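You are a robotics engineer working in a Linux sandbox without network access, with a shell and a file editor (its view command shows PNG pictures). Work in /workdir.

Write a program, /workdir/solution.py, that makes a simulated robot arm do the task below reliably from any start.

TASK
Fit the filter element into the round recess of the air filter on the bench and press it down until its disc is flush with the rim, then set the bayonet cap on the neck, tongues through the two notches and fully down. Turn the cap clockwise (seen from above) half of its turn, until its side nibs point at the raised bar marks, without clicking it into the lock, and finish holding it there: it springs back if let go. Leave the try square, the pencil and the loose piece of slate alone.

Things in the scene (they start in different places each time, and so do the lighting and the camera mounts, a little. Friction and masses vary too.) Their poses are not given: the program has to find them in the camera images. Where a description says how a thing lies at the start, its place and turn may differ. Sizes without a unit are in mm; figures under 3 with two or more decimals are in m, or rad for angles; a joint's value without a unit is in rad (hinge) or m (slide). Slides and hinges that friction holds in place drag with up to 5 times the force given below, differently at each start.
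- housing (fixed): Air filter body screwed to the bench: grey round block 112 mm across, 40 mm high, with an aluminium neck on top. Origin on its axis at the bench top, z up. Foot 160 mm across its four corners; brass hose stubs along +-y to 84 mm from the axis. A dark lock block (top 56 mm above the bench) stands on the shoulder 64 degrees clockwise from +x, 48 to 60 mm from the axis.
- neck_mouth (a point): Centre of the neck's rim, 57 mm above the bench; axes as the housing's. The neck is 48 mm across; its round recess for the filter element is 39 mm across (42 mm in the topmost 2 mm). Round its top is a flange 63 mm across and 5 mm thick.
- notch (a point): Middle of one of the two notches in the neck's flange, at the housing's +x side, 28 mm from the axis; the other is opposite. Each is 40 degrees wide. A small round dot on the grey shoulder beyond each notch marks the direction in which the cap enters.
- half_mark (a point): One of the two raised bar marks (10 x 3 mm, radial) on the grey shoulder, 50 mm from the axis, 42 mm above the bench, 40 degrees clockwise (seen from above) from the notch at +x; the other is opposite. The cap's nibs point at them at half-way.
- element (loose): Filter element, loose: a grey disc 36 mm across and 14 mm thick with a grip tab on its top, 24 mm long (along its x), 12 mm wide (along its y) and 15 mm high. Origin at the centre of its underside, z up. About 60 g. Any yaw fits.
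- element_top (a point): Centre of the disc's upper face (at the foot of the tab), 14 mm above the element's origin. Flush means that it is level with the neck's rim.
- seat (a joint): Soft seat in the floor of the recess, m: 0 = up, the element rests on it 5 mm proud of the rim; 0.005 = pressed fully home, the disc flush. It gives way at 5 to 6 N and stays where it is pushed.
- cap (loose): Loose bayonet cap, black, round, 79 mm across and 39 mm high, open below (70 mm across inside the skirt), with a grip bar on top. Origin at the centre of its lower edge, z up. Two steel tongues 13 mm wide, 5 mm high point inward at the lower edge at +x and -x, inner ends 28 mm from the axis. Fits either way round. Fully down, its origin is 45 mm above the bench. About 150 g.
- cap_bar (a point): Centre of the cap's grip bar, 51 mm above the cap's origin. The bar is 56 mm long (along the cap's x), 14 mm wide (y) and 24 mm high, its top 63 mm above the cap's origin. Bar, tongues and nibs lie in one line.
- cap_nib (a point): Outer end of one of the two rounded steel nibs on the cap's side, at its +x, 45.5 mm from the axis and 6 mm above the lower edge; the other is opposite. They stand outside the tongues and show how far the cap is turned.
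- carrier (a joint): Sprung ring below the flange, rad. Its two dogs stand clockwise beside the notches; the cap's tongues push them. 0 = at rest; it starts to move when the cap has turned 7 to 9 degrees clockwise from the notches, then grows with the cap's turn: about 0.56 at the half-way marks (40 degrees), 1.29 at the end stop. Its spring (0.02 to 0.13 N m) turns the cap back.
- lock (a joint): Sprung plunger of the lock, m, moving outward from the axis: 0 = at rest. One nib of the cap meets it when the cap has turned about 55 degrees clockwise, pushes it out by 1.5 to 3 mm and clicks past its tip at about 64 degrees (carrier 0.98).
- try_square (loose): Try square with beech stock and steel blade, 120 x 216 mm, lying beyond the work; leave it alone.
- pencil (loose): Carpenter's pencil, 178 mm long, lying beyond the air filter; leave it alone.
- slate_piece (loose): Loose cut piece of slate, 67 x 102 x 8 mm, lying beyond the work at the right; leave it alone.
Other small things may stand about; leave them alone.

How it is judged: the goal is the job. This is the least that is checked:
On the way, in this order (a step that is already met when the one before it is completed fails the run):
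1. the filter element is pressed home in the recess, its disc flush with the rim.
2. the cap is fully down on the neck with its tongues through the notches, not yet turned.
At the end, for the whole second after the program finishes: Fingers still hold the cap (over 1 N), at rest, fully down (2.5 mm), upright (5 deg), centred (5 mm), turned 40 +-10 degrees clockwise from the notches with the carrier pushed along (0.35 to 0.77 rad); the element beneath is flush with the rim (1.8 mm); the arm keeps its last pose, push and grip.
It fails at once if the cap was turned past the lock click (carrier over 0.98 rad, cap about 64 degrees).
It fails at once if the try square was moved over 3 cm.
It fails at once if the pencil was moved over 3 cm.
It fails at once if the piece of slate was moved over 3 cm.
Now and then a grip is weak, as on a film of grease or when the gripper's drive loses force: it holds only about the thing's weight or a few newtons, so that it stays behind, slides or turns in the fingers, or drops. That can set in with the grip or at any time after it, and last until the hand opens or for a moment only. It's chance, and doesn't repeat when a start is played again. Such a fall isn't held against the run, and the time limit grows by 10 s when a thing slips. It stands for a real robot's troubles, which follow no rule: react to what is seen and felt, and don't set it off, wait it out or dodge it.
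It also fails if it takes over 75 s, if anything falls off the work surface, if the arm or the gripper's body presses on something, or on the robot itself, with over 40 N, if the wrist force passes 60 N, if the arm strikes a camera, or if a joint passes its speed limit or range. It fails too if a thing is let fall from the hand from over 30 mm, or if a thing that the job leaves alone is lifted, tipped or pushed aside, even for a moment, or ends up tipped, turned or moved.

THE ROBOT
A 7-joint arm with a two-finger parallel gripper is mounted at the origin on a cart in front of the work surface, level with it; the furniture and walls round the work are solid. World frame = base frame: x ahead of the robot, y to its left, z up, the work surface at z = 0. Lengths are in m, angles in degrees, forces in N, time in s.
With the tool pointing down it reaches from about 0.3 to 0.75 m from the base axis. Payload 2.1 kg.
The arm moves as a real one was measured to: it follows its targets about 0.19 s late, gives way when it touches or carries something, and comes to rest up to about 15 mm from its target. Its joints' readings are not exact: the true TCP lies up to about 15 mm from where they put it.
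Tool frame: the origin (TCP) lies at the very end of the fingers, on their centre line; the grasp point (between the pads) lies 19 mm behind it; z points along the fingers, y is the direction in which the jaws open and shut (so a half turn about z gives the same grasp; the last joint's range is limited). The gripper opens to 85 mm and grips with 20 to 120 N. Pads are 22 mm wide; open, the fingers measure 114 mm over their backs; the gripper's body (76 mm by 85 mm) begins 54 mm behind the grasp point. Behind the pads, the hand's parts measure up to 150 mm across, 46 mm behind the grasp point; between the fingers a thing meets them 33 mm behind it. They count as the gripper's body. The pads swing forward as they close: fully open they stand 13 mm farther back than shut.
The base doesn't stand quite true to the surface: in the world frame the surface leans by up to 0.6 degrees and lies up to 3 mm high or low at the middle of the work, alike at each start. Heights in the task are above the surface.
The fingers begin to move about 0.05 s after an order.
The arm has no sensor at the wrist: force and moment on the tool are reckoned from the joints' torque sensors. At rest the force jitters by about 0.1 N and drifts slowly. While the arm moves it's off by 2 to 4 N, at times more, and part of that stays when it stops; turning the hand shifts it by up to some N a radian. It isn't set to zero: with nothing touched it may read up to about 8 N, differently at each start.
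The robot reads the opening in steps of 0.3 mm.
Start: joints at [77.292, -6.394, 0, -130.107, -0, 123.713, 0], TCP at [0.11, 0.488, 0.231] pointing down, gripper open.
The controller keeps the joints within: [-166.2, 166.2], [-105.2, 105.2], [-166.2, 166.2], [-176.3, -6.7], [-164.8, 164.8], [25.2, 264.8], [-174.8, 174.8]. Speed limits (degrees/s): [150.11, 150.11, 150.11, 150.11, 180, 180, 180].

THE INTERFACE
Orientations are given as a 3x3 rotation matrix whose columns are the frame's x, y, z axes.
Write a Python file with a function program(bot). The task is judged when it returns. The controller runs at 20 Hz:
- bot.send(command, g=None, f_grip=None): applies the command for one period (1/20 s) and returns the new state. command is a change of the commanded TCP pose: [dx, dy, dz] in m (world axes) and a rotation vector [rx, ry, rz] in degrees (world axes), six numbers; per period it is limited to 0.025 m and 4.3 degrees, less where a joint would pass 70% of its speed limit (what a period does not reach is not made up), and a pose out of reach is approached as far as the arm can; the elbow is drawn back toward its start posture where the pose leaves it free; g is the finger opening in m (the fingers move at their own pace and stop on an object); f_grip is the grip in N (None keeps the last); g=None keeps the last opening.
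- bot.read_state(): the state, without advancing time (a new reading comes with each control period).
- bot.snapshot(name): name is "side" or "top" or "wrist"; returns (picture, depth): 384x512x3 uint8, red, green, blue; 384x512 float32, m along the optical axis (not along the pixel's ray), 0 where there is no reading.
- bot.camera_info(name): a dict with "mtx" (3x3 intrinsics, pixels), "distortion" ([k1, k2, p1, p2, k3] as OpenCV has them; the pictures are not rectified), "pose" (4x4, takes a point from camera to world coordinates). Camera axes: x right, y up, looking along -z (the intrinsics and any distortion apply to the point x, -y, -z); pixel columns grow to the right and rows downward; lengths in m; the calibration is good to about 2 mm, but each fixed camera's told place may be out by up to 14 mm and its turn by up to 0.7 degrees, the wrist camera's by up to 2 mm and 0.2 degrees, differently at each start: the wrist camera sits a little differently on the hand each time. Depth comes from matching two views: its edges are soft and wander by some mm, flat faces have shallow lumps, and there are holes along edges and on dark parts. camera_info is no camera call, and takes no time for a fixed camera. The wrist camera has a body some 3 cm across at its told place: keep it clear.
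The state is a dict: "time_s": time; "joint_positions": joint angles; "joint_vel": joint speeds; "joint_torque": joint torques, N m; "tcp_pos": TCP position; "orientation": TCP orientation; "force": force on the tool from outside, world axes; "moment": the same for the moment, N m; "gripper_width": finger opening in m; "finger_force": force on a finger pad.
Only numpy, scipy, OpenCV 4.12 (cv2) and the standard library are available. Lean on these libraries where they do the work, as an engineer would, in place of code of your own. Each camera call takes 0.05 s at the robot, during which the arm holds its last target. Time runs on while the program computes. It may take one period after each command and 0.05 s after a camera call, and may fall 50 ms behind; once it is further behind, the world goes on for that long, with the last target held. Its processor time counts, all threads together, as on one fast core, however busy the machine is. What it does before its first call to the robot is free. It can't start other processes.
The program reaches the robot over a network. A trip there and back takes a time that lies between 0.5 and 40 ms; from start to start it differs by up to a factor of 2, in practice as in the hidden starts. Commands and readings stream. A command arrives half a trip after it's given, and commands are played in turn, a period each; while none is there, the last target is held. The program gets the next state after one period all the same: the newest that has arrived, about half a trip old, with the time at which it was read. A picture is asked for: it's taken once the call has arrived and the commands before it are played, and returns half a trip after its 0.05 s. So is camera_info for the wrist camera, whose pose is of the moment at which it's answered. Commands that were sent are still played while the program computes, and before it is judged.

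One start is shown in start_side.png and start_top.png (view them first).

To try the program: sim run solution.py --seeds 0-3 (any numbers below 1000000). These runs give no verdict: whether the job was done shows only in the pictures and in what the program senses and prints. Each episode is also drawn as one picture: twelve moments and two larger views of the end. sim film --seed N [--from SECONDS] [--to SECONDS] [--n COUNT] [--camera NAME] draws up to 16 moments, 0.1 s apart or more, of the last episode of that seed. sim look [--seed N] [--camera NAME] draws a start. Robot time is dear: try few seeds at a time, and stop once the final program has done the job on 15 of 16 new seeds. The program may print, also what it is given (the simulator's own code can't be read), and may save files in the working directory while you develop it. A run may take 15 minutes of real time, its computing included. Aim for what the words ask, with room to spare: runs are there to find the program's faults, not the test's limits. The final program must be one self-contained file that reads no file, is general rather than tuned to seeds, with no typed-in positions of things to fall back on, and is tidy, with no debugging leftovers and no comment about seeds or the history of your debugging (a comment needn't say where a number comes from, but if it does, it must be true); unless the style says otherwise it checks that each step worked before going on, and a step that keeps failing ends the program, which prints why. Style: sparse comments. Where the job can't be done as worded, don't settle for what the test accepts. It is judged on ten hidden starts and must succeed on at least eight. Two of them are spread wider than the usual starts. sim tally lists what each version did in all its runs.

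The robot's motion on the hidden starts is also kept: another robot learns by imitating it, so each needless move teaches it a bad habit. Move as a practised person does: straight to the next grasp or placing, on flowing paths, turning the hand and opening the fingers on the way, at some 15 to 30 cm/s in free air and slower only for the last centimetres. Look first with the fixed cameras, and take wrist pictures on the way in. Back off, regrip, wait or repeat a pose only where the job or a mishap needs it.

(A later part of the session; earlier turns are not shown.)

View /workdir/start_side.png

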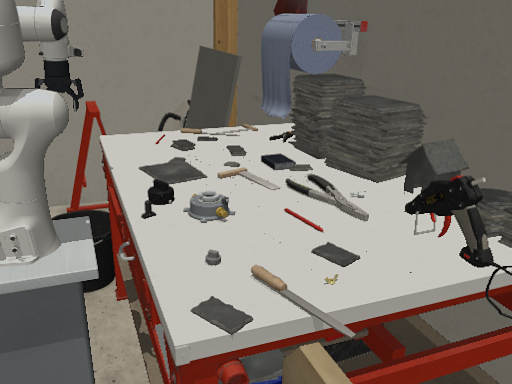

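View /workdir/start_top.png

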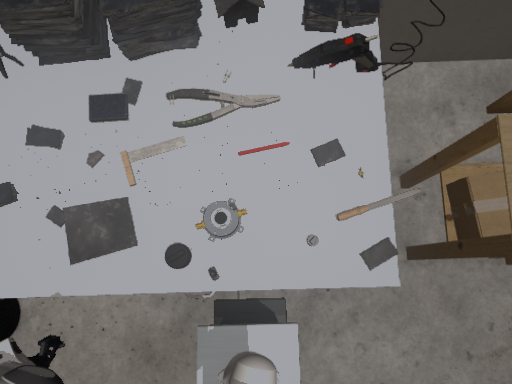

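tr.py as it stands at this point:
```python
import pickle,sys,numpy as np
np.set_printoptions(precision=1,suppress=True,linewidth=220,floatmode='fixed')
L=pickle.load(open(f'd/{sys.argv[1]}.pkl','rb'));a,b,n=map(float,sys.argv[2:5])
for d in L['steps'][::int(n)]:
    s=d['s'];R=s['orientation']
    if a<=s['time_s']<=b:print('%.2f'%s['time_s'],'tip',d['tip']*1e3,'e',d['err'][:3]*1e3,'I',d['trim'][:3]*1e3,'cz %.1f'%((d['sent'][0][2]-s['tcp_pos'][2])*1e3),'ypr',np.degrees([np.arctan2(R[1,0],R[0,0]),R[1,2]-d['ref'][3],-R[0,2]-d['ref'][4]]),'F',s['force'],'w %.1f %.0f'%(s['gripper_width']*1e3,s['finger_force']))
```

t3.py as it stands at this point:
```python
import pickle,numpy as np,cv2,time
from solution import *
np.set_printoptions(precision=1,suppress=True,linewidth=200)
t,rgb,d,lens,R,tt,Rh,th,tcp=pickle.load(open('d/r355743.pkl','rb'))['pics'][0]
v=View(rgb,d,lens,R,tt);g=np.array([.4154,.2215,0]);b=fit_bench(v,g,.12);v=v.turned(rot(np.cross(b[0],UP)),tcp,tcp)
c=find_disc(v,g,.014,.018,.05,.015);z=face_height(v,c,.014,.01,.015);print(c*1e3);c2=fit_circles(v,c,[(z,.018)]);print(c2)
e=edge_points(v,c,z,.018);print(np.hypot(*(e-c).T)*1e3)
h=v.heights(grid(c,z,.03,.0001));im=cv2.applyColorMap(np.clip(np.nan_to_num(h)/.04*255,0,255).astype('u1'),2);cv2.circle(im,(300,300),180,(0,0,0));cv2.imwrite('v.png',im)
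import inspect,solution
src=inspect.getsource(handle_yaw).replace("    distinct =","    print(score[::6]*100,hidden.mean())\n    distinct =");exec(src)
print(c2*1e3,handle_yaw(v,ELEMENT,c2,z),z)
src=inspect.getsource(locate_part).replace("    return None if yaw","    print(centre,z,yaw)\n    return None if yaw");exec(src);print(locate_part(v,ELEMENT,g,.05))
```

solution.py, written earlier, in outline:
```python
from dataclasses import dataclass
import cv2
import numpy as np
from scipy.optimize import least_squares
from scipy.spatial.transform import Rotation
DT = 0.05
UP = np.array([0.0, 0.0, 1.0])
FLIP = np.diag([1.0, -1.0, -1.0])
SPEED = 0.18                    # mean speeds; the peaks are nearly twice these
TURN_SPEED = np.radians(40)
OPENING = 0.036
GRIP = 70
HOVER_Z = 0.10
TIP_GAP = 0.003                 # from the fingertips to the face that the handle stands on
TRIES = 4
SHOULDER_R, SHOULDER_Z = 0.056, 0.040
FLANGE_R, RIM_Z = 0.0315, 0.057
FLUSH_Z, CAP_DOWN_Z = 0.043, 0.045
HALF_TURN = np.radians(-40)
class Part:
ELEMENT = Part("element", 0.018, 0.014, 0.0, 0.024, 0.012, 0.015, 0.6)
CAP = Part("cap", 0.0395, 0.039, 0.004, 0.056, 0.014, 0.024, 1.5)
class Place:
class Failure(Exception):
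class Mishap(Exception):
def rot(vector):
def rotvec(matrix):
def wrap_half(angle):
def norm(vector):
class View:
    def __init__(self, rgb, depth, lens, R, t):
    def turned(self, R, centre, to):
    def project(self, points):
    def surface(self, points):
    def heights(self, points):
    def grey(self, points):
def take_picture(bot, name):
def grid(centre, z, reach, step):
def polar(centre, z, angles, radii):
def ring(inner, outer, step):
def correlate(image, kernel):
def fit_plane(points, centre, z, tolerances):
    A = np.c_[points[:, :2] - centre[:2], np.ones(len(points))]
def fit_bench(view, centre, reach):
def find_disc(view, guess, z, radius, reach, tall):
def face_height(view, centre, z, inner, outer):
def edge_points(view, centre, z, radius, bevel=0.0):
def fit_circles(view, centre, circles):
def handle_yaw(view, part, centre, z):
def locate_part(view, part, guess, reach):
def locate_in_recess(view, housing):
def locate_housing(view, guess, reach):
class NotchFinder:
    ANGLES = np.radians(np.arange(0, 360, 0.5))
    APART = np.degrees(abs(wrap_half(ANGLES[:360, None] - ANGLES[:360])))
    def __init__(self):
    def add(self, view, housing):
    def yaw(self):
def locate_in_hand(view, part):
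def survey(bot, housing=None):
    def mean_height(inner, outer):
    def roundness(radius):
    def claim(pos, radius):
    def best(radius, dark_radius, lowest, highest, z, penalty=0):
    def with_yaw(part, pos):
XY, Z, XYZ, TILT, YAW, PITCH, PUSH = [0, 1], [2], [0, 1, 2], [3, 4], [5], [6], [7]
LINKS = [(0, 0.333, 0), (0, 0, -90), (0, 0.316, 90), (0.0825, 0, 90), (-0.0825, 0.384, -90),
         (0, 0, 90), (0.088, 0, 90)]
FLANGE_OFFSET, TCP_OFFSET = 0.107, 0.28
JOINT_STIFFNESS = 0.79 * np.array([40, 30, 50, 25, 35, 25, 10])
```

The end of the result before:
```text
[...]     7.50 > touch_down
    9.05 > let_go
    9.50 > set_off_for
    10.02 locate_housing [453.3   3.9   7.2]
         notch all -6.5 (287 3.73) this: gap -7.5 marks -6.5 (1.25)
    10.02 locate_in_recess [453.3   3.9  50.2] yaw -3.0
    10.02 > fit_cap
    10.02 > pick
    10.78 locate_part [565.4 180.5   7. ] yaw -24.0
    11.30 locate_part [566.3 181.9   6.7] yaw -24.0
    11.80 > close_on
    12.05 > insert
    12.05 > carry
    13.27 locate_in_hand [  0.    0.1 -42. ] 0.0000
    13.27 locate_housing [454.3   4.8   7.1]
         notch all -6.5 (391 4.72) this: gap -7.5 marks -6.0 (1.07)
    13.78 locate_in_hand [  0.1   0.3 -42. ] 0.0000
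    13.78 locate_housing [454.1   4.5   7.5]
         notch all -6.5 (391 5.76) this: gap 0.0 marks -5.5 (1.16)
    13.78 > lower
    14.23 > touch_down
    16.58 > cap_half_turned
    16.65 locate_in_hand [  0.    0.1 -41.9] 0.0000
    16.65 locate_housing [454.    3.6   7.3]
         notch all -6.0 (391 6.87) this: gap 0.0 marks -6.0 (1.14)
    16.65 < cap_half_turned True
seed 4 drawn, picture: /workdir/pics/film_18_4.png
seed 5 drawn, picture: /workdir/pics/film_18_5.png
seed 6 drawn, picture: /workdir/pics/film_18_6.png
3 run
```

```bash
cd /workdir; python3 tr.py r328905 15.2 18.3 1; python3 tr.py r328905 26.2 27.6 2;python3 tr.py r328905 5 9.9 2; cat > t3.py <<'E'
import pickle,numpy as np,cv2,time
from solution import *
r=[];r2=[]
for f,i in(('r328905',3),('r351996',3),('r333143',3),('r355743',4)):
    t,rgb,d,lens,R,tt,Rh,th,tcp=pickle.load(open(f'd/{f}.pkl','rb'))['pics'][i]
    v=View(rgb,d,lens,Rh,th);P=grid((0,0),-.003,.02,.0001);h=v.heights(P)
    r.append(cv2.applyColorMap(np.clip((np.nan_to_num(h)+.006)/.008*255,0,255).astype('u1'),2));r2.append(cv2.cvtColor((v.grey(P)*1.5).clip(0,255).astype('u1'),8))
cv2.imwrite('v.png',np.vstack([np.hstack(r),np.hstack(r2)]))
E
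python3 t3.py
```

View /workdir/v.png

```text
15.28 tip [505.7 -13.6  92.5] e [-0.6  0.7 -0.0] I [-1.1  1.2  1.3] cz 5.3 ypr [-12.0  -0.1   0.0] F [ 2.5 -2.9 -2.4] w 12.1 74
15.32 tip [505.5 -13.3  92.4] e [-0.6  0.6 -0.1] I [-1.2  1.3  1.3] cz 1.3 ypr [-12.0  -0.2   0.0] F [ 2.7 -3.2 -3.3] w 12.1 74
15.38 tip [505.3 -13.0  92.2] e [-0.4  0.3  0.0] I [-1.2  1.3  1.3] cz -5.8 ypr [-12.0  -0.2   0.0] F [ 3.0 -3.0 -3.3] w 12.1 74
15.43 tip [505.1 -13.0  92.0] e [-0.3 -0.0  0.2] I [-1.3  1.3  1.4] cz -8.5 ypr [-11.9  -0.2   0.1] F [ 3.4 -3.2 -3.2] w 12.1 74
15.47 tip [504.8 -13.2  91.6] e [-0.0 -0.2  0.2] I [-1.3  1.3  1.4] cz -11.4 ypr [-11.9  -0.2   0.1] F [ 2.1 -2.9 -2.3] w 12.1 74
15.53 tip [504.8 -13.7  90.7] e [ 0.3 -0.2 -0.1] I [-1.2  1.3  1.4] cz -14.1 ypr [-12.0  -0.2   0.1] F [ 3.3 -3.8 -1.9] w 12.1 74
15.57 tip [505.0 -14.5  89.0] e [ 0.4  0.1 -0.4] I [-1.2  1.3  1.3] cz -15.7 ypr [-12.0  -0.2   0.1] F [ 3.7 -3.3 -3.1] w 12.1 74
15.62 tip [505.3 -15.2  86.7] e [ 0.2  0.5 -0.7] I [-1.2  1.4  1.2] cz -15.9 ypr [-11.9  -0.2   0.1] F [ 1.9 -3.4 -0.8] w 12.1 74
15.68 tip [505.5 -15.4  83.7] e [ 0.0  1.0 -0.8] I [-1.2  1.5  1.1] cz -15.0 ypr [-11.8  -0.2   0.1] F [ 2.9 -5.3 -0.3] w 12.1 74
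15.72 tip [505.5 -15.1  80.2] e [-0.1  1.1 -0.7] I [-1.2  1.6  1.0] cz -13.8 ypr [-11.8  -0.1   0.1] F [ 3.6 -3.7 -2.3] w 12.1 74
15.78 tip [505.3 -14.7  76.6] e [-0.2  0.8 -0.3] I [-1.2  1.7  1.0] cz -12.1 ypr [-11.8  -0.1   0.1] F [ 3.9 -3.5 -2.1] w 12.1 74
15.82 tip [505.1 -14.3  73.1] e [-0.0  0.4  0.1] I [-1.2  1.8  1.0] cz -10.2 ypr [-11.8  -0.0   0.1] F [ 2.9 -2.8 -1.5] w 12.1 74
15.88 tip [504.9 -14.0  69.9] e [ 0.2 -0.0  0.5] I [-1.2  1.8  1.1] cz -8.5 ypr [-11.8  -0.0   0.2] F [ 2.6 -3.2 -1.4] w 12.1 74
15.93 tip [504.8 -13.9  67.2] e [ 0.4 -0.4  0.7] I [-1.1  1.7  1.2] cz -7.6 ypr [-11.8  -0.0   0.2] F [ 2.1 -4.0 -2.2] w 12.1 74
15.97 tip [504.8 -13.9  64.8] e [ 0.5 -0.5  0.8] I [-1.1  1.7  1.3] cz -7.8 ypr [-11.8  -0.0   0.2] F [ 3.1 -4.8 -1.7] w 12.1 74
16.02 tip [504.9 -14.0  62.8] e [ 0.5 -0.5  0.6] I [-1.0  1.6  1.3] cz -9.1 ypr [-11.8  -0.0   0.2] F [ 2.4 -3.9 -2.6] w 12.1 74
16.07 tip [505.2 -14.1  61.1] e [ 0.4 -0.4  0.4] I [-0.9  1.6  1.4] cz -9.8 ypr [-11.8  -0.0   0.2] F [ 2.7 -3.9 -2.3] w 12.1 74
16.12 tip [505.4 -14.2  59.4] e [ 0.1 -0.2  0.1] I [-0.9  1.5  1.4] cz -9.5 ypr [-11.9  -0.0   0.1] F [ 3.4 -4.7 -2.5] w 12.1 74
16.18 tip [505.5 -14.2  57.4] e [-0.1 -0.1 -0.1] I [-0.9  1.5  1.4] cz -8.7 ypr [-11.9  -0.0   0.1] F [ 3.5 -5.0 -3.4] w 12.1 74
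16.23 tip [505.5 -14.1  55.3] e [-0.2 -0.2 -0.3] I [-1.0  1.5  1.3] cz -7.3 ypr [-11.9  -0.0   0.1] F [ 3.9 -4.0 -2.6] w 12.1 74
16.27 tip [506.2 -13.9  55.0] e [-0.2 -0.3 -0.3] I [-1.0  1.5  1.3] cz -7.0 ypr [-11.9  -0.0  -0.0] F [ 3.7 -3.3  0.2] w 12.1 75
16.32 tip [506.8 -13.8  54.9] e [-0.9 -0.4 -1.9] I [-1.1  1.4  1.1] cz -10.4 ypr [-11.9  -0.0  -0.1] F [ 1.9 -4.0  3.9] w 12.1 75
16.38 tip [507.1 -13.8  54.9] e [-1.5 -0.5 -3.5] I [-1.3  1.3  0.6] cz -11.7 ypr [-11.9   0.0  -0.2] F [ 2.3 -4.4  1.0] w 12.1 75
16.43 tip [507.3 -13.8  54.7] e [-1.8 -0.6 -5.0] I [-1.5  1.3 -0.0] cz -12.3 ypr [-11.9   0.0  -0.3] F [ 1.8 -4.4  5.1] w 12.1 75
16.48 tip [507.7 -13.7  54.6] e [-2.0 -0.6 -7.1] I [-1.5  1.3 -0.0] cz -10.5 ypr [-11.9   0.0  -0.4] F [ 2.0 -5.0  7.6] w 12.1 76
16.52 tip [508.1 -13.7  54.6] e [-2.4 -0.7 -7.0] I [-1.5  1.3 -0.0] cz -10.3 ypr [-11.9   0.1  -0.5] F [ 1.5 -5.3  8.0] w 12.1 76
16.57 tip [508.2 -13.6  54.6] e [-2.9 -0.7 -6.9] I [-1.5  1.3 -0.0] cz -9.7 ypr [-11.9   0.1  -0.5] F [ 2.3 -4.7  7.3] w 12.1 75
16.62 tip [508.2 -13.6  54.6] e [-2.9 -0.7 -6.9] I [-1.5  1.3 -0.0] cz -9.2 ypr [-11.9   0.1  -0.5] F [ 2.0 -4.4  7.9] w 12.1 76
16.68 tip [508.2 -13.6  54.6] e [-2.9 -0.7 -6.9] I [-1.5  1.3 -0.0] cz -8.7 ypr [-11.9   0.1  -0.5] F [ 1.7 -4.2  8.3] w 12.1 76
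16.73 tip [508.2 -13.6  54.6] e [-2.9 -0.7 -6.9] I [-1.5  1.3 -0.0] cz -8.1 ypr [-11.9   0.1  -0.5] F [ 1.8 -4.4  8.1] w 12.1 76
16.77 tip [508.2 -13.6  54.6] e [-2.9 -0.7 -6.9] I [-1.5  1.3 -0.0] cz -7.5 ypr [-11.9   0.1  -0.5] F [ 1.5 -4.9  8.2] w 12.1 76
16.82 tip [508.3 -13.6  54.6] e [-3.0 -0.8 -6.9] I [-1.5  1.3 -0.0] cz -6.9 ypr [-11.9   0.1  -0.6] F [ 1.0 -4.9  8.0] w 12.1 75
16.88 tip [508.4 -13.6  54.6] e [-3.0 -0.8 -7.0] I [-1.5  1.3 -0.0] cz -6.3 ypr [-11.9   0.1  -0.6] F [ 1.1 -4.8  7.9] w 12.1 75
16.93 tip [508.4 -13.6  54.6] e [-3.1 -0.8 -7.0] I [-1.5  1.3 -0.0] cz -5.8 ypr [-11.9   0.1  -0.6] F [ 1.3 -4.7  7.5] w 12.1 75
16.98 tip [508.5 -13.6  54.6] e [-3.1 -0.8 -7.0] I [-1.5  1.3 -0.0] cz -5.3 ypr [-11.9   0.1  -0.6] F [ 1.3 -4.6  6.9] w 12.1 75
17.02 tip [508.5 -13.6  54.7] e [-3.2 -0.8 -7.0] I [-1.5  1.3 -0.0] cz -4.9 ypr [-11.9   0.1  -0.6] F [ 1.0 -4.9  7.0] w 12.1 75
17.07 tip [508.5 -13.6  54.7] e [-3.2 -0.8 -7.0] I [-1.5  1.3 -0.0] cz -4.6 ypr [-12.0   0.2  -0.6] F [ 0.8 -4.8  6.4] w 12.1 75
17.12 tip [508.5 -13.6  54.7] e [-3.2 -0.8 -7.0] I [-1.5  1.3 -0.0] cz -4.3 ypr [-12.0   0.2  -0.6] F [ 0.8 -5.0  6.5] w 12.1 75
17.18 tip [508.6 -13.6  54.7] e [-3.2 -0.8 -7.0] I [-1.5  1.3 -0.0] cz -4.1 ypr [-12.0   0.2  -0.6] F [ 1.1 -4.6  6.3] w 12.1 75
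17.23 tip [508.6 -13.6  54.7] e [-3.3 -0.8 -7.0] I [-1.5  1.3 -0.0] cz -3.9 ypr [-12.0   0.2  -0.6] F [ 1.1 -4.4  5.9] w 12.1 75
17.27 tip [508.6 -13.6  54.7] e [-3.3 -0.8 -7.0] I [-1.5  1.3 -0.0] cz -3.7 ypr [-12.0   0.2  -0.6] F [ 1.2 -4.4  5.8] w 12.1 75
17.32 tip [508.6 -13.6  54.7] e [-3.3 -0.8 -7.0] I [-1.5  1.3 -0.0] cz -3.7 ypr [-12.0   0.2  -0.6] F [ 1.1 -4.3  5.6] w 12.1 75
17.38 tip [508.6 -13.6  54.7] e [-3.3 -0.8 -7.0] I [-1.5  1.3 -0.0] cz -3.6 ypr [-12.0   0.2  -0.6] F [ 1.2 -4.3  5.4] w 12.1 75
17.43 tip [508.6 -13.6  54.7] e [-3.3 -0.8 -7.0] I [-1.5  1.3 -0.0] cz -3.6 ypr [-12.0   0.2  -0.6] F [ 0.9 -4.4  5.4] w 12.1 75
17.48 tip [508.6 -13.6  54.7] e [-3.3 -0.8 -7.1] I [-1.5  1.3 -0.0] cz -3.6 ypr [-12.0   0.2  -0.6] F [ 1.0 -4.3  5.2] w 12.1 75
17.52 tip [508.6 -13.6  54.7] e [-3.3 -0.8 -7.1] I [-1.5  1.3 -0.0] cz -3.7 ypr [-12.0   0.2  -0.6] F [ 1.0 -4.4  5.0] w 12.1 75
17.57 tip [508.6 -13.6  54.7] e [-3.3 -0.8 -7.1] I [-1.5  1.3 -0.0] cz -3.8 ypr [-12.0   0.2  -0.6] F [ 1.1 -4.5  5.0] w 12.1 75
17.62 tip [508.6 -13.6  54.7] e [-3.3 -0.8 -7.1] I [-1.5  1.3 -0.0] cz -3.9 ypr [-12.0   0.2  -0.6] F [ 0.9 -4.4  4.9] w 12.1 75
17.68 tip [508.6 -13.5  54.7] e [-3.3 -0.8 -7.1] I [-1.5  1.3 -0.0] cz -4.0 ypr [-12.0   0.2  -0.6] F [ 0.9 -4.3  4.8] w 12.1 75
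17.73 tip [508.6 -13.5  54.7] e [-3.3 -0.8 -7.1] I [-1.5  1.3 -0.0] cz -4.1 ypr [-12.0   0.2  -0.6] F [ 0.9 -4.4  5.0] w 12.1 75
17.77 tip [508.6 -13.5  54.7] e [-3.3 -0.8 -7.1] I [-1.5  1.3 -0.0] cz -4.3 ypr [-12.0   0.2  -0.6] F [ 0.9 -4.5  4.8] w 12.1 75
17.82 tip [508.6 -13.5  54.7] e [-3.3 -0.8 -7.0] I [-1.5  1.3 -0.0] cz -4.4 ypr [-12.0   0.3  -0.6] F [ 0.7 -4.4  4.9] w 12.1 75
17.88 tip [508.6 -13.5  54.7] e [-3.3 -0.8 -7.0] I [-1.5  1.3 -0.0] cz -4.5 ypr [-12.0   0.3  -0.6] F [ 0.8 -4.5  4.8] w 12.1 75
17.93 tip [508.6 -13.5  54.7] e [-3.3 -0.8 -7.0] I [-1.5  1.3 -0.0] cz -4.7 ypr [-12.0   0.3  -0.6] F [ 1.0 -4.5  4.9] w 12.1 75
17.98 tip [508.6 -13.5  54.7] e [-3.3 -0.8 -7.0] I [-1.5  1.3 -0.0] cz 0.2 ypr [-12.0   0.3  -0.6] F [ 1.0 -4.4  4.9] w 12.1 75
18.02 tip [508.6 -13.5  54.7] e [-3.3 -0.8 -7.0] I [-1.5  1.3 -0.0] cz 15.4 ypr [-12.0   0.3  -0.6] F [ 1.2 -4.5  4.5] w 12.1 75
18.07 tip [508.7 -13.5  54.8] e [-3.3 -0.8 -7.1] I [-1.5  1.3 -0.0] cz 14.5 ypr [-12.0   0.3  -0.6] F [ 2.4 -5.3  0.3] w 12.1 75
18.12 tip [508.7 -13.5  55.3] e [-3.4 -0.8 -7.1] I [-1.5  1.3 -0.0] cz 5.3 ypr [-12.0   0.3  -0.6] F [ 2.7 -4.3 -2.4] w 12.1 74
18.18 tip [508.3 -13.3  56.3] e [-3.4 -0.8 -6.5] I [-1.5  1.3 -0.0] cz -2.6 ypr [-12.0   0.3  -0.6] F [ 1.5 -4.0 -1.8] w 12.1 74
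18.23 tip [507.6 -13.1  56.9] e [-3.0 -1.0 -5.1] I [-1.9  1.2 -0.6] cz -1.1 ypr [-12.0   0.3  -0.5] F [ 1.5 -5.2 -0.4] w 12.1 74
18.27 tip [506.8 -12.8  56.7] e [-2.3 -1.3 -3.4] I [-2.2  1.0 -1.1] cz 8.5 ypr [-12.0   0.3  -0.3] F [ 2.9 -4.2 -1.1] w 12.1 74
26.27 tip [505.8 -15.5  86.4] e [-0.3  1.1 -0.9] I [-0.6  1.6  1.2] cz -15.9 ypr [-11.4  -0.1   0.0] F [ 2.4 -3.5 -3.5] w 12.6 71
26.38 tip [505.7 -15.4  79.9] e [-0.6  1.4 -0.6] I [-0.8  2.0  1.0] cz -13.5 ypr [-11.4  -0.1   0.0] F [ 3.9 -2.7 -0.4] w 12.6 71
26.48 tip [505.2 -13.9  72.8] e [-0.2  0.4  0.3] I [-0.8  2.2  1.0] cz -9.8 ypr [-11.3  -0.1   0.1] F [ 1.9 -3.3 -2.1] w 12.6 71
26.57 tip [504.9 -13.2  67.0] e [ 0.2 -1.0  0.8] I [-0.8  2.0  1.2] cz -7.6 ypr [-11.3  -0.0   0.2] F [ 3.6 -4.0 -1.8] w 12.6 71
26.68 tip [505.2 -13.7  62.8] e [ 0.2 -1.0  0.5] I [-0.8  1.7  1.4] cz -9.4 ypr [-11.4  -0.0   0.2] F [ 3.2 -4.2 -2.0] w 12.6 71
26.77 tip [505.6 -14.4  59.3] e [-0.2 -0.2 -0.0] I [-0.8  1.6  1.4] cz -9.7 ypr [-11.5  -0.0   0.1] F [ 2.1 -2.9 -1.8] w 12.6 71
26.88 tip [505.6 -14.1  55.2] e [-0.5  0.0 -0.3] I [-0.9  1.6  1.3] cz -7.1 ypr [-11.5  -0.0   0.1] F [ 2.5 -2.6 -1.7] w 12.6 71
26.98 tip [505.2 -13.3  51.1] e [-0.2 -0.6 -0.1] I [-1.0  1.5  1.3] cz -3.0 ypr [-11.4  -0.0   0.1] F [ 3.8 -4.1 -2.6] w 12.6 71
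27.07 tip [505.9 -13.1  50.3] e [-0.2 -1.2 -0.5] I [-1.0  1.2  1.2] cz -3.6 ypr [-11.5   0.0  -0.0] F [ 3.6 -4.3  0.6] w 12.6 72
27.18 tip [506.2 -13.4  50.2] e [-0.9 -1.1 -2.8] I [-1.1  1.1  1.0] cz -6.7 ypr [-11.5   0.0  -0.1] F [ 3.8 -3.9 -0.7] w 12.6 71
27.27 tip [506.3 -13.4  50.2] e [-1.1 -0.9 -2.7] I [-1.1  1.1  1.0] cz -9.1 ypr [-11.5   0.1  -0.1] F [ 1.7 -4.6  2.8] w 12.6 72
27.38 tip [506.3 -13.4  50.1] e [-1.1 -1.0 -2.6] I [-1.4  0.8  1.0] cz -10.4 ypr [-11.5   0.1  -0.1] F [ 1.9 -4.6  3.8] w 12.6 72
27.48 tip [506.3 -13.4  50.1] e [-1.1 -1.0 -2.6] I [-1.6  0.6  1.0] cz -10.6 ypr [-11.6   0.1  -0.1] F [ 2.4 -4.5  3.9] w 12.6 72
27.57 tip [506.7 -13.5  50.1] e [-1.3 -1.0 -2.6] I [-1.9  0.3  1.0] cz -10.8 ypr [-12.6   0.1  -0.2] F [ 4.0 -3.9  2.6] w 12.6 72
5.08 tip [ 521.3 -258.4   39.5] e [ 1.2 -1.2  1.3] I [-2.3  1.6 -1.1] cz -13.7 ypr [26.4 -0.2  0.1] F [ 1.9 -2.4 -0.6] w 36.0 0
5.17 tip [ 521.2 -258.4   31.3] e [ 1.7 -1.9  2.1] I [-1.9  1.2 -0.6] cz -7.6 ypr [26.1 -0.1  0.2] F [ 2.1 -3.1 -0.3] w 36.0 0
5.28 tip [ 522.8 -259.3   27.2] e [ 0.9 -1.4  1.4] I [-1.6  0.8 -0.2] cz -5.2 ypr [26.0 -0.0  0.1] F [ 2.9 -3.3 -0.4] w 36.0 0
5.38 tip [ 524.2 -260.0   25.5] e [-0.8 -0.4  0.2] I [-1.7  0.6 -0.1] cz -4.9 ypr [25.9  0.1 -0.1] F [ 3.2 -3.0 -1.1] w 32.5 0
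5.47 tip [ 524.6 -260.0   24.6] e [-1.7 -0.1 -0.0] I [-2.1  0.6 -0.1] cz -4.1 ypr [25.8  0.3 -0.3] F [ 3.0 -4.5 -2.0] w 17.6 0
5.58 tip [ 525.7 -260.0    8.0] e [-2.1 -0.5  0.5] I [-2.6  0.5 -0.0] cz -2.2 ypr [25.7  0.5 -0.5] F [ 3.6 -4.3 -1.5] w 9.8 71
5.67 tip [ 525.8 -259.9    7.6] e [-2.9 -0.4  0.2] I [-3.3  0.4 -0.0] cz 18.8 ypr [25.6  0.7 -0.6] F [ 2.3 -4.0  0.9] w 9.8 72
5.78 tip [ 525.5 -261.4    8.9] e [-3.0  0.1  0.5] I [-4.1  0.4  0.1] cz 33.4 ypr [25.5  0.4 -0.4] F [ 2.1 -3.5 -1.7] w 9.8 71
5.88 tip [ 524.8 -262.4   15.7] e [-2.4  2.0  1.3] I [-4.7  0.8  0.3] cz 43.6 ypr [25.1 -0.2 -0.2] F [ 1.8 -2.0 -1.8] w 9.8 71
5.97 tip [ 523.7 -261.2   29.3] e [-1.5  1.8  1.3] I [-5.1  1.3  0.7] cz 44.1 ypr [25.0 -0.4 -0.1] F [ 3.5 -3.2 -2.2] w 9.8 71
6.08 tip [ 522.7 -258.3   47.3] e [-0.4  0.8  0.2] I [-5.3  1.6  0.8] cz 34.8 ypr [25.3 -0.3 -0.1] F [ 1.5 -4.4 -1.5] w 9.8 71
6.17 tip [ 521.8 -252.0   65.0] e [ 0.2  0.8 -1.5] I [-5.3  1.7  0.5] cz 20.4 ypr [25.8 -0.2 -0.1] F [ 1.6 -4.0 -0.6] w 9.8 71
6.28 tip [ 520.6 -240.2   77.6] e [ 0.5  1.2 -2.3] I [-5.2  2.0 -0.0] cz 7.9 ypr [26.7 -0.1 -0.1] F [ 2.5 -4.8 -0.6] w 9.8 71
6.38 tip [ 519.2 -221.0   83.1] e [ 0.7  0.3 -1.3] I [-5.0  2.2 -0.4] cz 3.5 ypr [28.3  0.0 -0.1] F [ 1.8 -5.0  0.6] w 9.8 71
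6.47 tip [ 516.7 -196.7   83.3] e [ 1.4 -2.2  0.4] I [-4.7  1.8 -0.4] cz 7.1 ypr [30.2  0.1  0.2] F [ 4.1 -4.2 -0.4] w 9.8 71
6.58 tip [ 514.7 -170.6   82.8] e [ 1.9 -3.5  1.5] I [-4.3  1.0 -0.1] cz 7.1 ypr [32.4  0.0  0.4] F [ 2.4 -4.2 -2.5] w 9.8 71
6.67 tip [ 513.1 -143.7   83.5] e [ 1.7 -3.2  1.3] I [-3.8  0.1  0.2] cz 5.3 ypr [34.7 -0.0  0.4] F [ 2.8 -3.3 -0.1] w 9.8 71
6.78 tip [ 511.3 -116.4   84.1] e [ 1.3 -2.1  0.5] I [-3.5 -0.4  0.4] cz 3.7 ypr [37.0 -0.1  0.3] F [ 1.7 -3.4 -1.2] w 9.8 71
6.88 tip [509.2 -89.9  84.2] e [ 1.3 -1.4  0.1] I [-3.2 -0.8  0.5] cz 3.6 ypr [39.2 -0.1  0.2] F [ 3.0 -1.8 -2.2] w 9.8 71
6.97 tip [507.1 -66.5  83.9] e [ 1.6 -1.2  0.3] I [-2.8 -1.1  0.5] cz 4.1 ypr [41.1 -0.2  0.2] F [ 0.1 -2.4 -2.5] w 9.8 71
7.08 tip [505.8 -48.0  83.9] e [ 1.8 -0.5  0.5] I [-2.4 -1.3  0.6] cz 3.9 ypr [42.7 -0.2  0.2] F [ 1.0 -2.5 -0.9] w 9.8 71
7.24 tip [504.3 -30.0  85.6] e [1.2 1.6 0.1] I [-2.0 -1.0  0.7] cz 2.2 ypr [44.1 -0.3  0.1] F [ 0.9 -3.1 -1.0] w 9.8 71
7.34 tip [504.3 -25.0  85.6] e [ 0.7  3.1 -0.1] I [-1.8 -0.3  0.7] cz -3.8 ypr [44.5 -0.4  0.2] F [ 1.2 -3.7 -0.9] w 9.8 71
7.44 tip [505.0 -20.8  85.5] e [ 0.3  2.5 -0.4] I [-1.7  0.4  0.6] cz -3.7 ypr [44.6 -0.9  0.6] F [ 0.0 -2.9 -0.9] w 9.8 71
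7.54 tip [506.0 -17.6  84.7] e [-0.3  0.8 -0.8] I [-1.8  0.7  0.4] cz -1.5 ypr [44.6 -1.7  1.6] F [ 1.2 -2.2 -1.0] w 9.8 71
7.72 tip [507.0 -17.6  83.1] e [-1.3  0.3 -0.5] I [-2.0  0.8  0.2] cz -1.1 ypr [44.6 -2.7  2.6] F [ 0.7 -3.8 -1.4] w 9.8 71
7.82 tip [506.8 -17.8  82.8] e [-1.3  0.9 -0.0] I [-2.4  1.0  0.2] cz -7.4 ypr [44.6 -2.8  2.7] F [ 0.6 -3.0 -1.6] w 9.8 71
7.92 tip [506.6 -17.5  82.2] e [-1.3  0.9 -0.0] I [-2.7  1.2  0.2] cz -11.5 ypr [44.6 -2.8  2.8] F [ 0.3 -3.5 -0.0] w 9.8 71
8.02 tip [506.0 -16.9  79.5] e [-0.9  1.1 -0.2] I [-2.9  1.5  0.2] cz -12.5 ypr [44.5 -3.0  2.9] F [ 2.6 -2.1 -0.5] w 9.8 71
8.12 tip [505.6 -16.3  75.1] e [-0.4  1.0 -0.2] I [-3.1  1.7  0.1] cz -13.9 ypr [44.5 -3.2  3.1] F [-0.2 -1.3 -0.7] w 9.8 71
8.22 tip [505.9 -16.0  70.3] e [-0.4  0.7 -0.1] I [-3.2  1.9  0.1] cz -13.2 ypr [44.6 -3.2  3.1] F [ 1.7 -3.4 -1.9] w 9.8 71
8.32 tip [505.6 -15.8  64.9] e [-0.7  0.5  0.0] I [-3.3  2.0  0.1] cz -10.9 ypr [44.5 -3.2  3.0] F [ 2.9 -2.5  0.2] w 9.8 71
8.42 tip [504.2 -15.5  59.8] e [0.3 0.2 0.7] I [-3.3  2.1  0.2] cz -9.4 ypr [44.6 -3.2  3.0] F [ 3.2 -2.3 -0.8] w 9.8 71
8.52 tip [503.4 -15.3  56.0] e [ 1.6 -0.0  1.0] I [-3.0  2.1  0.4] cz -7.0 ypr [44.6 -3.2  3.0] F [ 3.0 -2.7 -0.3] w 9.8 71
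8.62 tip [503.6 -15.4  54.9] e [ 1.7 -0.1 -3.2] I [-2.8  2.1  0.5] cz -9.5 ypr [44.6 -3.2  3.0] F [-0.6 -1.8  5.4] w 9.8 72
8.72 tip [503.6 -15.4  54.9] e [ 1.6 -0.1 -3.3] I [-2.8  2.1  0.5] cz -13.9 ypr [44.6 -3.2  3.0] F [ 0.2 -2.0  6.4] w 9.8 72
8.82 tip [503.4 -15.4  54.8] e [ 1.7 -0.1 -3.2] I [-2.8  2.1  0.5] cz -18.2 ypr [44.6 -3.2  3.0] F [ 0.4 -2.1  7.7] w 9.8 72
8.92 tip [503.4 -15.3  54.7] e [ 1.9 -0.1 -3.2] I [-2.8  2.1  0.5] cz -22.5 ypr [44.6 -3.2  3.0] F [ 0.4 -2.9  9.7] w 9.8 73
9.02 tip [503.3 -15.3  54.6] e [ 1.9 -0.1 -3.0] I [-2.8  2.1  0.5] cz -26.8 ypr [44.6 -3.2  3.0] F [ 0.2 -3.0 11.5] w 9.8 73
9.12 tip [503.2 -15.3  53.9] e [ 2.0 -0.1 -2.8] I [-2.8  2.1  0.5] cz -30.6 ypr [44.6 -3.2  2.9] F [ 1.4 -1.5 12.6] w 9.8 73
9.22 tip [503.2 -15.3  52.0] e [ 2.1 -0.1 -1.5] I [-2.8  2.1  0.5] cz -33.1 ypr [44.6 -3.2  2.9] F [ 1.9 -2.8 13.2] w 9.8 73
9.32 tip [503.1 -15.3  49.2] e [ 2.1 -0.1  0.9] I [-2.8  2.1  0.5] cz -34.7 ypr [44.6 -3.2  3.0] F [-1.7 -5.4 26.8] w 9.8 75
9.42 tip [503.2 -15.4  49.2] e [ 2.1 -0.0  2.4] I [-2.8  2.1  0.5] cz -40.1 ypr [44.6 -3.2  3.0] F [-1.6 -3.7 22.8] w 9.8 74
9.52 tip [503.0 -15.4  49.1] e [ 2.2 -0.0  2.5] I [-2.8  2.1  0.5] cz -31.5 ypr [44.6 -3.2  3.0] F [-1.0 -4.1 23.8] w 9.8 74
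9.62 tip [503.2 -15.4  49.2] e [ 2.2 -0.0  2.1] I [-2.8  2.1  0.5] cz -4.1 ypr [44.6 -3.2  3.0] F [-1.0 -3.8 21.6] w 9.8 74
9.72 tip [503.5 -15.3  49.7] e [ 1.9 -0.1 -0.0] I [-2.8  2.1  0.5] cz -4.6 ypr [44.6 -3.2  2.9] F [ 2.5 -2.5  0.5] w 13.6 0
9.82 tip [503.4 -15.3  49.3] e [ 1.8 -0.1 -0.3] I [-2.8  2.1  0.5] cz -4.2 ypr [44.7 -3.2  2.9] F [ 2.4 -1.9  0.4] w 28.2 0
```

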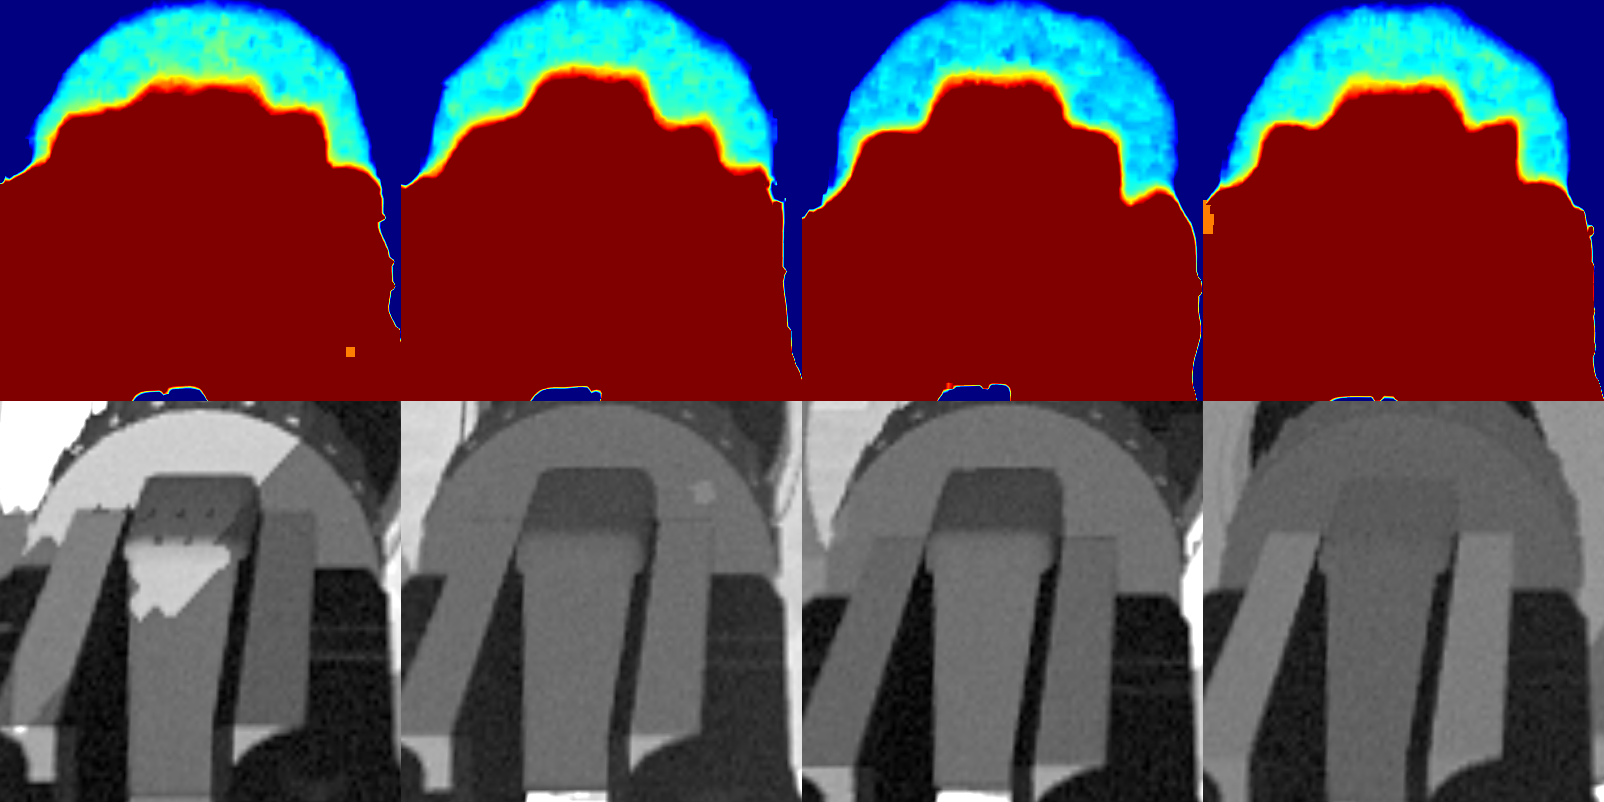

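```bash
cd /workdir; python3 tr.py r328905 20.2 21.5 2;python3 tr.py r328905 12.3 14 2; sim film --seed 5 --from 15 --to 18 --n 6 --camera wrist
```

```text
20.23 tip [503.0 227.5  57.4] e [0.7 0.4 0.9] I [-1.5  1.1  2.9] cz -25.1 ypr [-12.2  -0.2   0.3] F [ 2.4 -5.4 -2.3] w 12.1 74
20.32 tip [502.6 226.3  44.0] e [0.9 1.4 1.3] I [-1.3  1.4  3.2] cz -16.2 ypr [-12.2  -0.2   0.4] F [ 2.4 -3.8 -2.1] w 12.1 74
20.43 tip [502.3 226.1  32.9] e [1.3 2.2 1.6] I [-1.0  2.0  3.6] cz -7.7 ypr [-12.2  -0.3   0.4] F [ 3.3 -4.5 -3.2] w 12.1 74
20.52 tip [502.4 227.0  25.9] e [1.4 1.8 1.2] I [-0.6  2.4  3.9] cz -4.0 ypr [-12.1  -0.2   0.3] F [ 3.4 -3.9 -2.9] w 12.1 74
20.62 tip [502.6 227.6  22.4] e [1.2 0.9 0.6] I [-0.3  2.7  4.1] cz -7.4 ypr [-12.1  -0.2   0.3] F [ 2.7 -5.2 -2.2] w 12.1 74
20.73 tip [502.8 227.7  20.2] e [1.0 0.6 0.2] I [-0.0  2.9  4.2] cz -9.8 ypr [-12.0  -0.2   0.2] F [ 2.7 -5.3 -0.3] w 12.1 74
20.82 tip [503.0 227.4  16.8] e [ 0.8  0.7 -0.1] I [0.2 3.1 4.2] cz -10.9 ypr [-12.1  -0.2   0.2] F [ 2.4 -5.1 -2.0] w 12.1 74
20.93 tip [503.0 227.5  12.4] e [ 0.7  0.9 -0.1] I [0.4 3.3 4.1] cz -10.0 ypr [-12.0  -0.2   0.2] F [ 3.4 -4.4 -2.3] w 12.1 74
21.02 tip [502.9 227.8   8.1] e [ 0.8  0.7 -0.0] I [0.5 3.4 4.1] cz -8.2 ypr [-12.0  -0.2   0.2] F [-2.2 -6.9 17.5] w 12.1 77
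21.12 tip [504.3 228.3   8.4] e [-0.2  0.1 -6.3] I [0.5 3.4 4.1] cz 12.0 ypr [-12.0  -0.2  -0.1] F [ 2.7 -5.7  4.0] w 12.1 75
21.23 tip [504.6 228.5   8.8] e [-0.7 -0.0 -6.1] I [0.5 3.4 4.1] cz 6.5 ypr [-12.0  -0.2  -0.1] F [ 5.1 -5.0 -2.2] w 12.1 74
21.32 tip [504.8 228.6  10.0] e [-1.1 -0.2 -4.3] I [0.5 3.4 4.1] cz 4.5 ypr [-12.0  -0.2  -0.1] F [ 4.7 -3.8 -1.5] w 12.1 74
21.43 tip [504.3 228.9   9.9] e [-0.8 -0.4 -1.9] I [0.5 3.4 4.1] cz 6.2 ypr [-12.0  -0.0  -0.0] F [ 3.8 -3.1 -0.1] w 22.9 0
12.39 tip [500.7 226.4  61.5] e [-0.1  1.1 -1.2] I [-3.7 -0.0 -0.9] cz -16.7 ypr [62.8 -0.1 -0.1] F [ 1.8 -4.0 -0.5] w 36.0 0
12.49 tip [499.4 225.9  51.6] e [1.0 2.6 1.1] I [-3.5  0.5 -0.7] cz -6.6 ypr [62.8 -0.2 -0.1] F [ 0.7 -2.4 -0.6] w 36.0 0
12.59 tip [498.5 227.0  46.2] e [2.4 2.1 2.4] I [-3.0  1.1 -0.2] cz -1.8 ypr [62.9 -0.2 -0.0] F [ 0.5 -3.4  1.4] w 36.0 0
12.69 tip [498.5 227.6  45.0] e [2.9 1.1 1.7] I [-2.3  1.5  0.3] cz -2.9 ypr [63.0 -0.2 -0.1] F [ 0.9 -3.7  0.3] w 32.5 0
12.79 tip [499.1 227.2  45.1] e [2.4 1.0 0.5] I [-1.7  1.7  0.5] cz -4.1 ypr [63.0 -0.2 -0.2] F [-0.2 -2.0  1.5] w 17.6 0
12.89 tip [500.2 226.9   3.5] e [ 1.3  1.6 -0.0] I [-1.3  2.1  0.5] cz -2.8 ypr [62.9 -0.2 -0.3] F [ 1.3 -2.8  2.6] w 12.6 71
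12.99 tip [500.2 227.0   3.5] e [1.0 1.6 0.0] I [-1.0  2.5  0.5] cz 19.0 ypr [63.0 -0.3 -0.3] F [ 0.9 -3.2  2.6] w 12.6 71
13.09 tip [500.5 227.4   4.5] e [0.9 1.4 0.2] I [-0.8  2.8  0.6] cz 35.5 ypr [63.0 -0.3 -0.4] F [ 0.5 -2.2 -3.7] w 12.6 71
13.19 tip [500.3 227.5  10.6] e [0.8 1.1 1.6] I [-0.6  3.1  0.9] cz 48.5 ypr [63.0 -0.2 -0.3] F [ 2.1 -1.9 -4.8] w 12.6 71
13.29 tip [500.6 227.3  24.2] e [0.8 1.1 2.1] I [-0.4  3.4  1.4] cz 50.8 ypr [63.0 -0.1 -0.3] F [ 1.0 -2.2 -3.6] w 12.6 71
13.39 tip [501.5 226.9  43.4] e [0.2 1.2 0.8] I [-0.3  3.7  1.7] cz 42.7 ypr [62.7 -0.1 -0.3] F [ 0.1 -3.4 -2.6] w 12.6 71
13.49 tip [501.5 225.8  63.1] e [-0.4 -0.0 -1.1] I [-0.4  3.8  1.6] cz 29.3 ypr [62.0  0.0 -0.3] F [ 0.4 -0.9 -2.2] w 12.6 71
13.59 tip [501.6 220.9  78.8] e [-0.1 -1.5 -1.8] I [-0.4  3.5  1.1] cz 16.3 ypr [60.2 -0.1 -0.4] F [ 2.1 -1.8 -0.8] w 12.6 71
13.69 tip [503.0 211.8  88.7] e [-0.7 -1.5 -1.5] I [-0.5  3.1  0.7] cz 6.8 ypr [57.4 -0.1 -0.3] F [-0.1 -2.5 -2.1] w 12.6 71
13.79 tip [504.3 199.4  92.3] e [-2.1 -1.0 -0.9] I [-1.0  2.8  0.5] cz 5.1 ypr [53.7 -0.2 -0.2] F [ 1.4 -0.8 -1.9] w 12.6 71
13.89 tip [503.3 183.8  91.7] e [-2.2 -0.5 -0.0] I [-1.6  2.6  0.4] cz 6.9 ypr [49.0 -0.2  0.1] F [ 2.1 -0.4 -2.9] w 12.6 71
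13.99 tip [502.4 165.7  91.0] e [-0.7  0.0  1.0] I [-1.8  2.6  0.6] cz 8.1 ypr [43.5 -0.2  0.2] F [ 2.5 -2.8 -1.1] w 12.6 71
picture: /workdir/pics/part_0_5.png
```

View /workdir/pics/part_0_5.png

```bash
cd /workdir; python3 tr.py r328905 14 15.3 1 | cut -c1-6,95-; cat > t3.py <<'E'
import pickle,numpy as np,cv2,time
from solution import *
P=pickle.load(open('d/r328905.pkl','rb'))['pics'];print([p[0] for p in P])
ims=[((P[i][1][100:340,120:380,::-1]/255.)**.55*255).astype('u1') for i in(9,14)]
t,rgb,d,lens,R,tt,Rh,th,tcp=P[10];
t,rgb,d,lens,R,tt,Rh,th,tcp=pickle.load(open('d/old1.pkl','rb'))['pics'][4]
v=View(rgb,d,lens,R,tt);g=np.array([.505,-.026,.004]);b=fit_bench(v,g,.12);v=v.turned(rot(np.cross(b[0],UP)),tcp,tcp);h=locate_housing(v,g,.03)
S=v.surface(grid(h,h[2]+.05,.04,.0002)).reshape(-1,3)-h;r=np.hypot(S[:,0],S[:,1]);a=(np.degrees(np.arctan2(S[:,1],S[:,0]))+23)%360-180
k=(r>.027)&(r<.031)&(abs(a)<40)&(S[:,2]>.04)&(S[:,2]<.06);im=np.zeros((240,320,3),'u1');im[((.06-S[k,2])*12000).astype(int),((a[k]+40)*4).astype(int)]=255;im[::60]=(0,0,200);im[:,::40]=(0,0,200)
cv2.imwrite('v.png',cv2.resize(np.hstack(ims+[im]),None,fx=2,fy=2,interpolation=cv2.INTER_CUBIC))
E
python3 t3.py
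```

View /workdir/v.png

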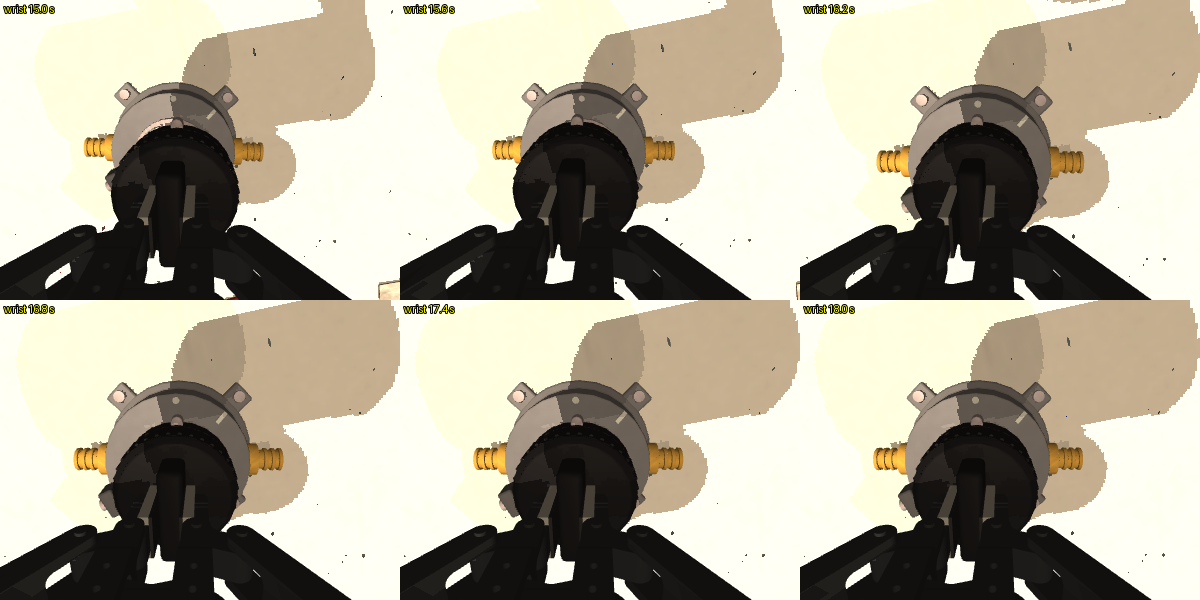

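```text
14.04 ] F [ 1.4 -1.7 -4.0] w 12.6 71
14.09  [ 0.8 -1.0 -2.2] w 12.6 71
14.14 ] F [ 2.1 -3.3 -2.3] w 12.6 71
14.19 ] F [ 1.5 -3.1 -1.4] w 12.6 71
14.24 ] F [ 3.0 -2.3 -4.6] w 12.6 71
14.29 ] F [ 2.6 -3.4 -3.0] w 12.6 71
14.34 ] F [ 1.1 -2.5 -2.7] w 12.6 71
14.39 ] F [ 3.0 -3.4 -2.4] w 12.6 71
14.44  [ 2.0 -3.2 -2.7] w 12.6 71
14.49  [ 2.2 -2.9 -1.4] w 12.6 71
14.54  [ 1.9 -3.4 -2.5] w 12.6 71
14.59 ] F [ 2.6 -3.0 -3.0] w 12.6 71
14.71 ] F [ 2.3 -5.5 -2.8] w 12.6 71
14.76 ] F [ 2.8 -5.0 -0.5] w 12.6 71
14.81 ] F [ 2.2 -3.5 -0.8] w 12.6 71
14.86 ] F [ 4.2 -2.6 -1.9] w 12.6 71
14.91 ] F [ 2.9 -5.8 -2.4] w 12.6 71
14.96 ] F [ 2.0 -3.2 -1.8] w 12.6 71
15.01 0.1] F [ 2.8 -4.5 -2.7] w 12.6 71
15.06 0.1] F [ 2.4 -4.1 -2.4] w 12.6 71
15.11 0.1] F [ 1.9 -4.3 -3.6] w 12.6 71
15.16 0.0] F [ 3.1 -2.9 -3.4] w 13.6 22
15.28 0.0] F [ 2.5 -2.9 -2.4] w 12.1 74
[3.9083, 4.675, 7.1417, 7.6667, 10.3333, 11.25, 11.5667, 12.0917, 14.6583, 15.225, 22.5917, 22.6667, 23.1833, 25.3, 25.875, 28.6917]
```

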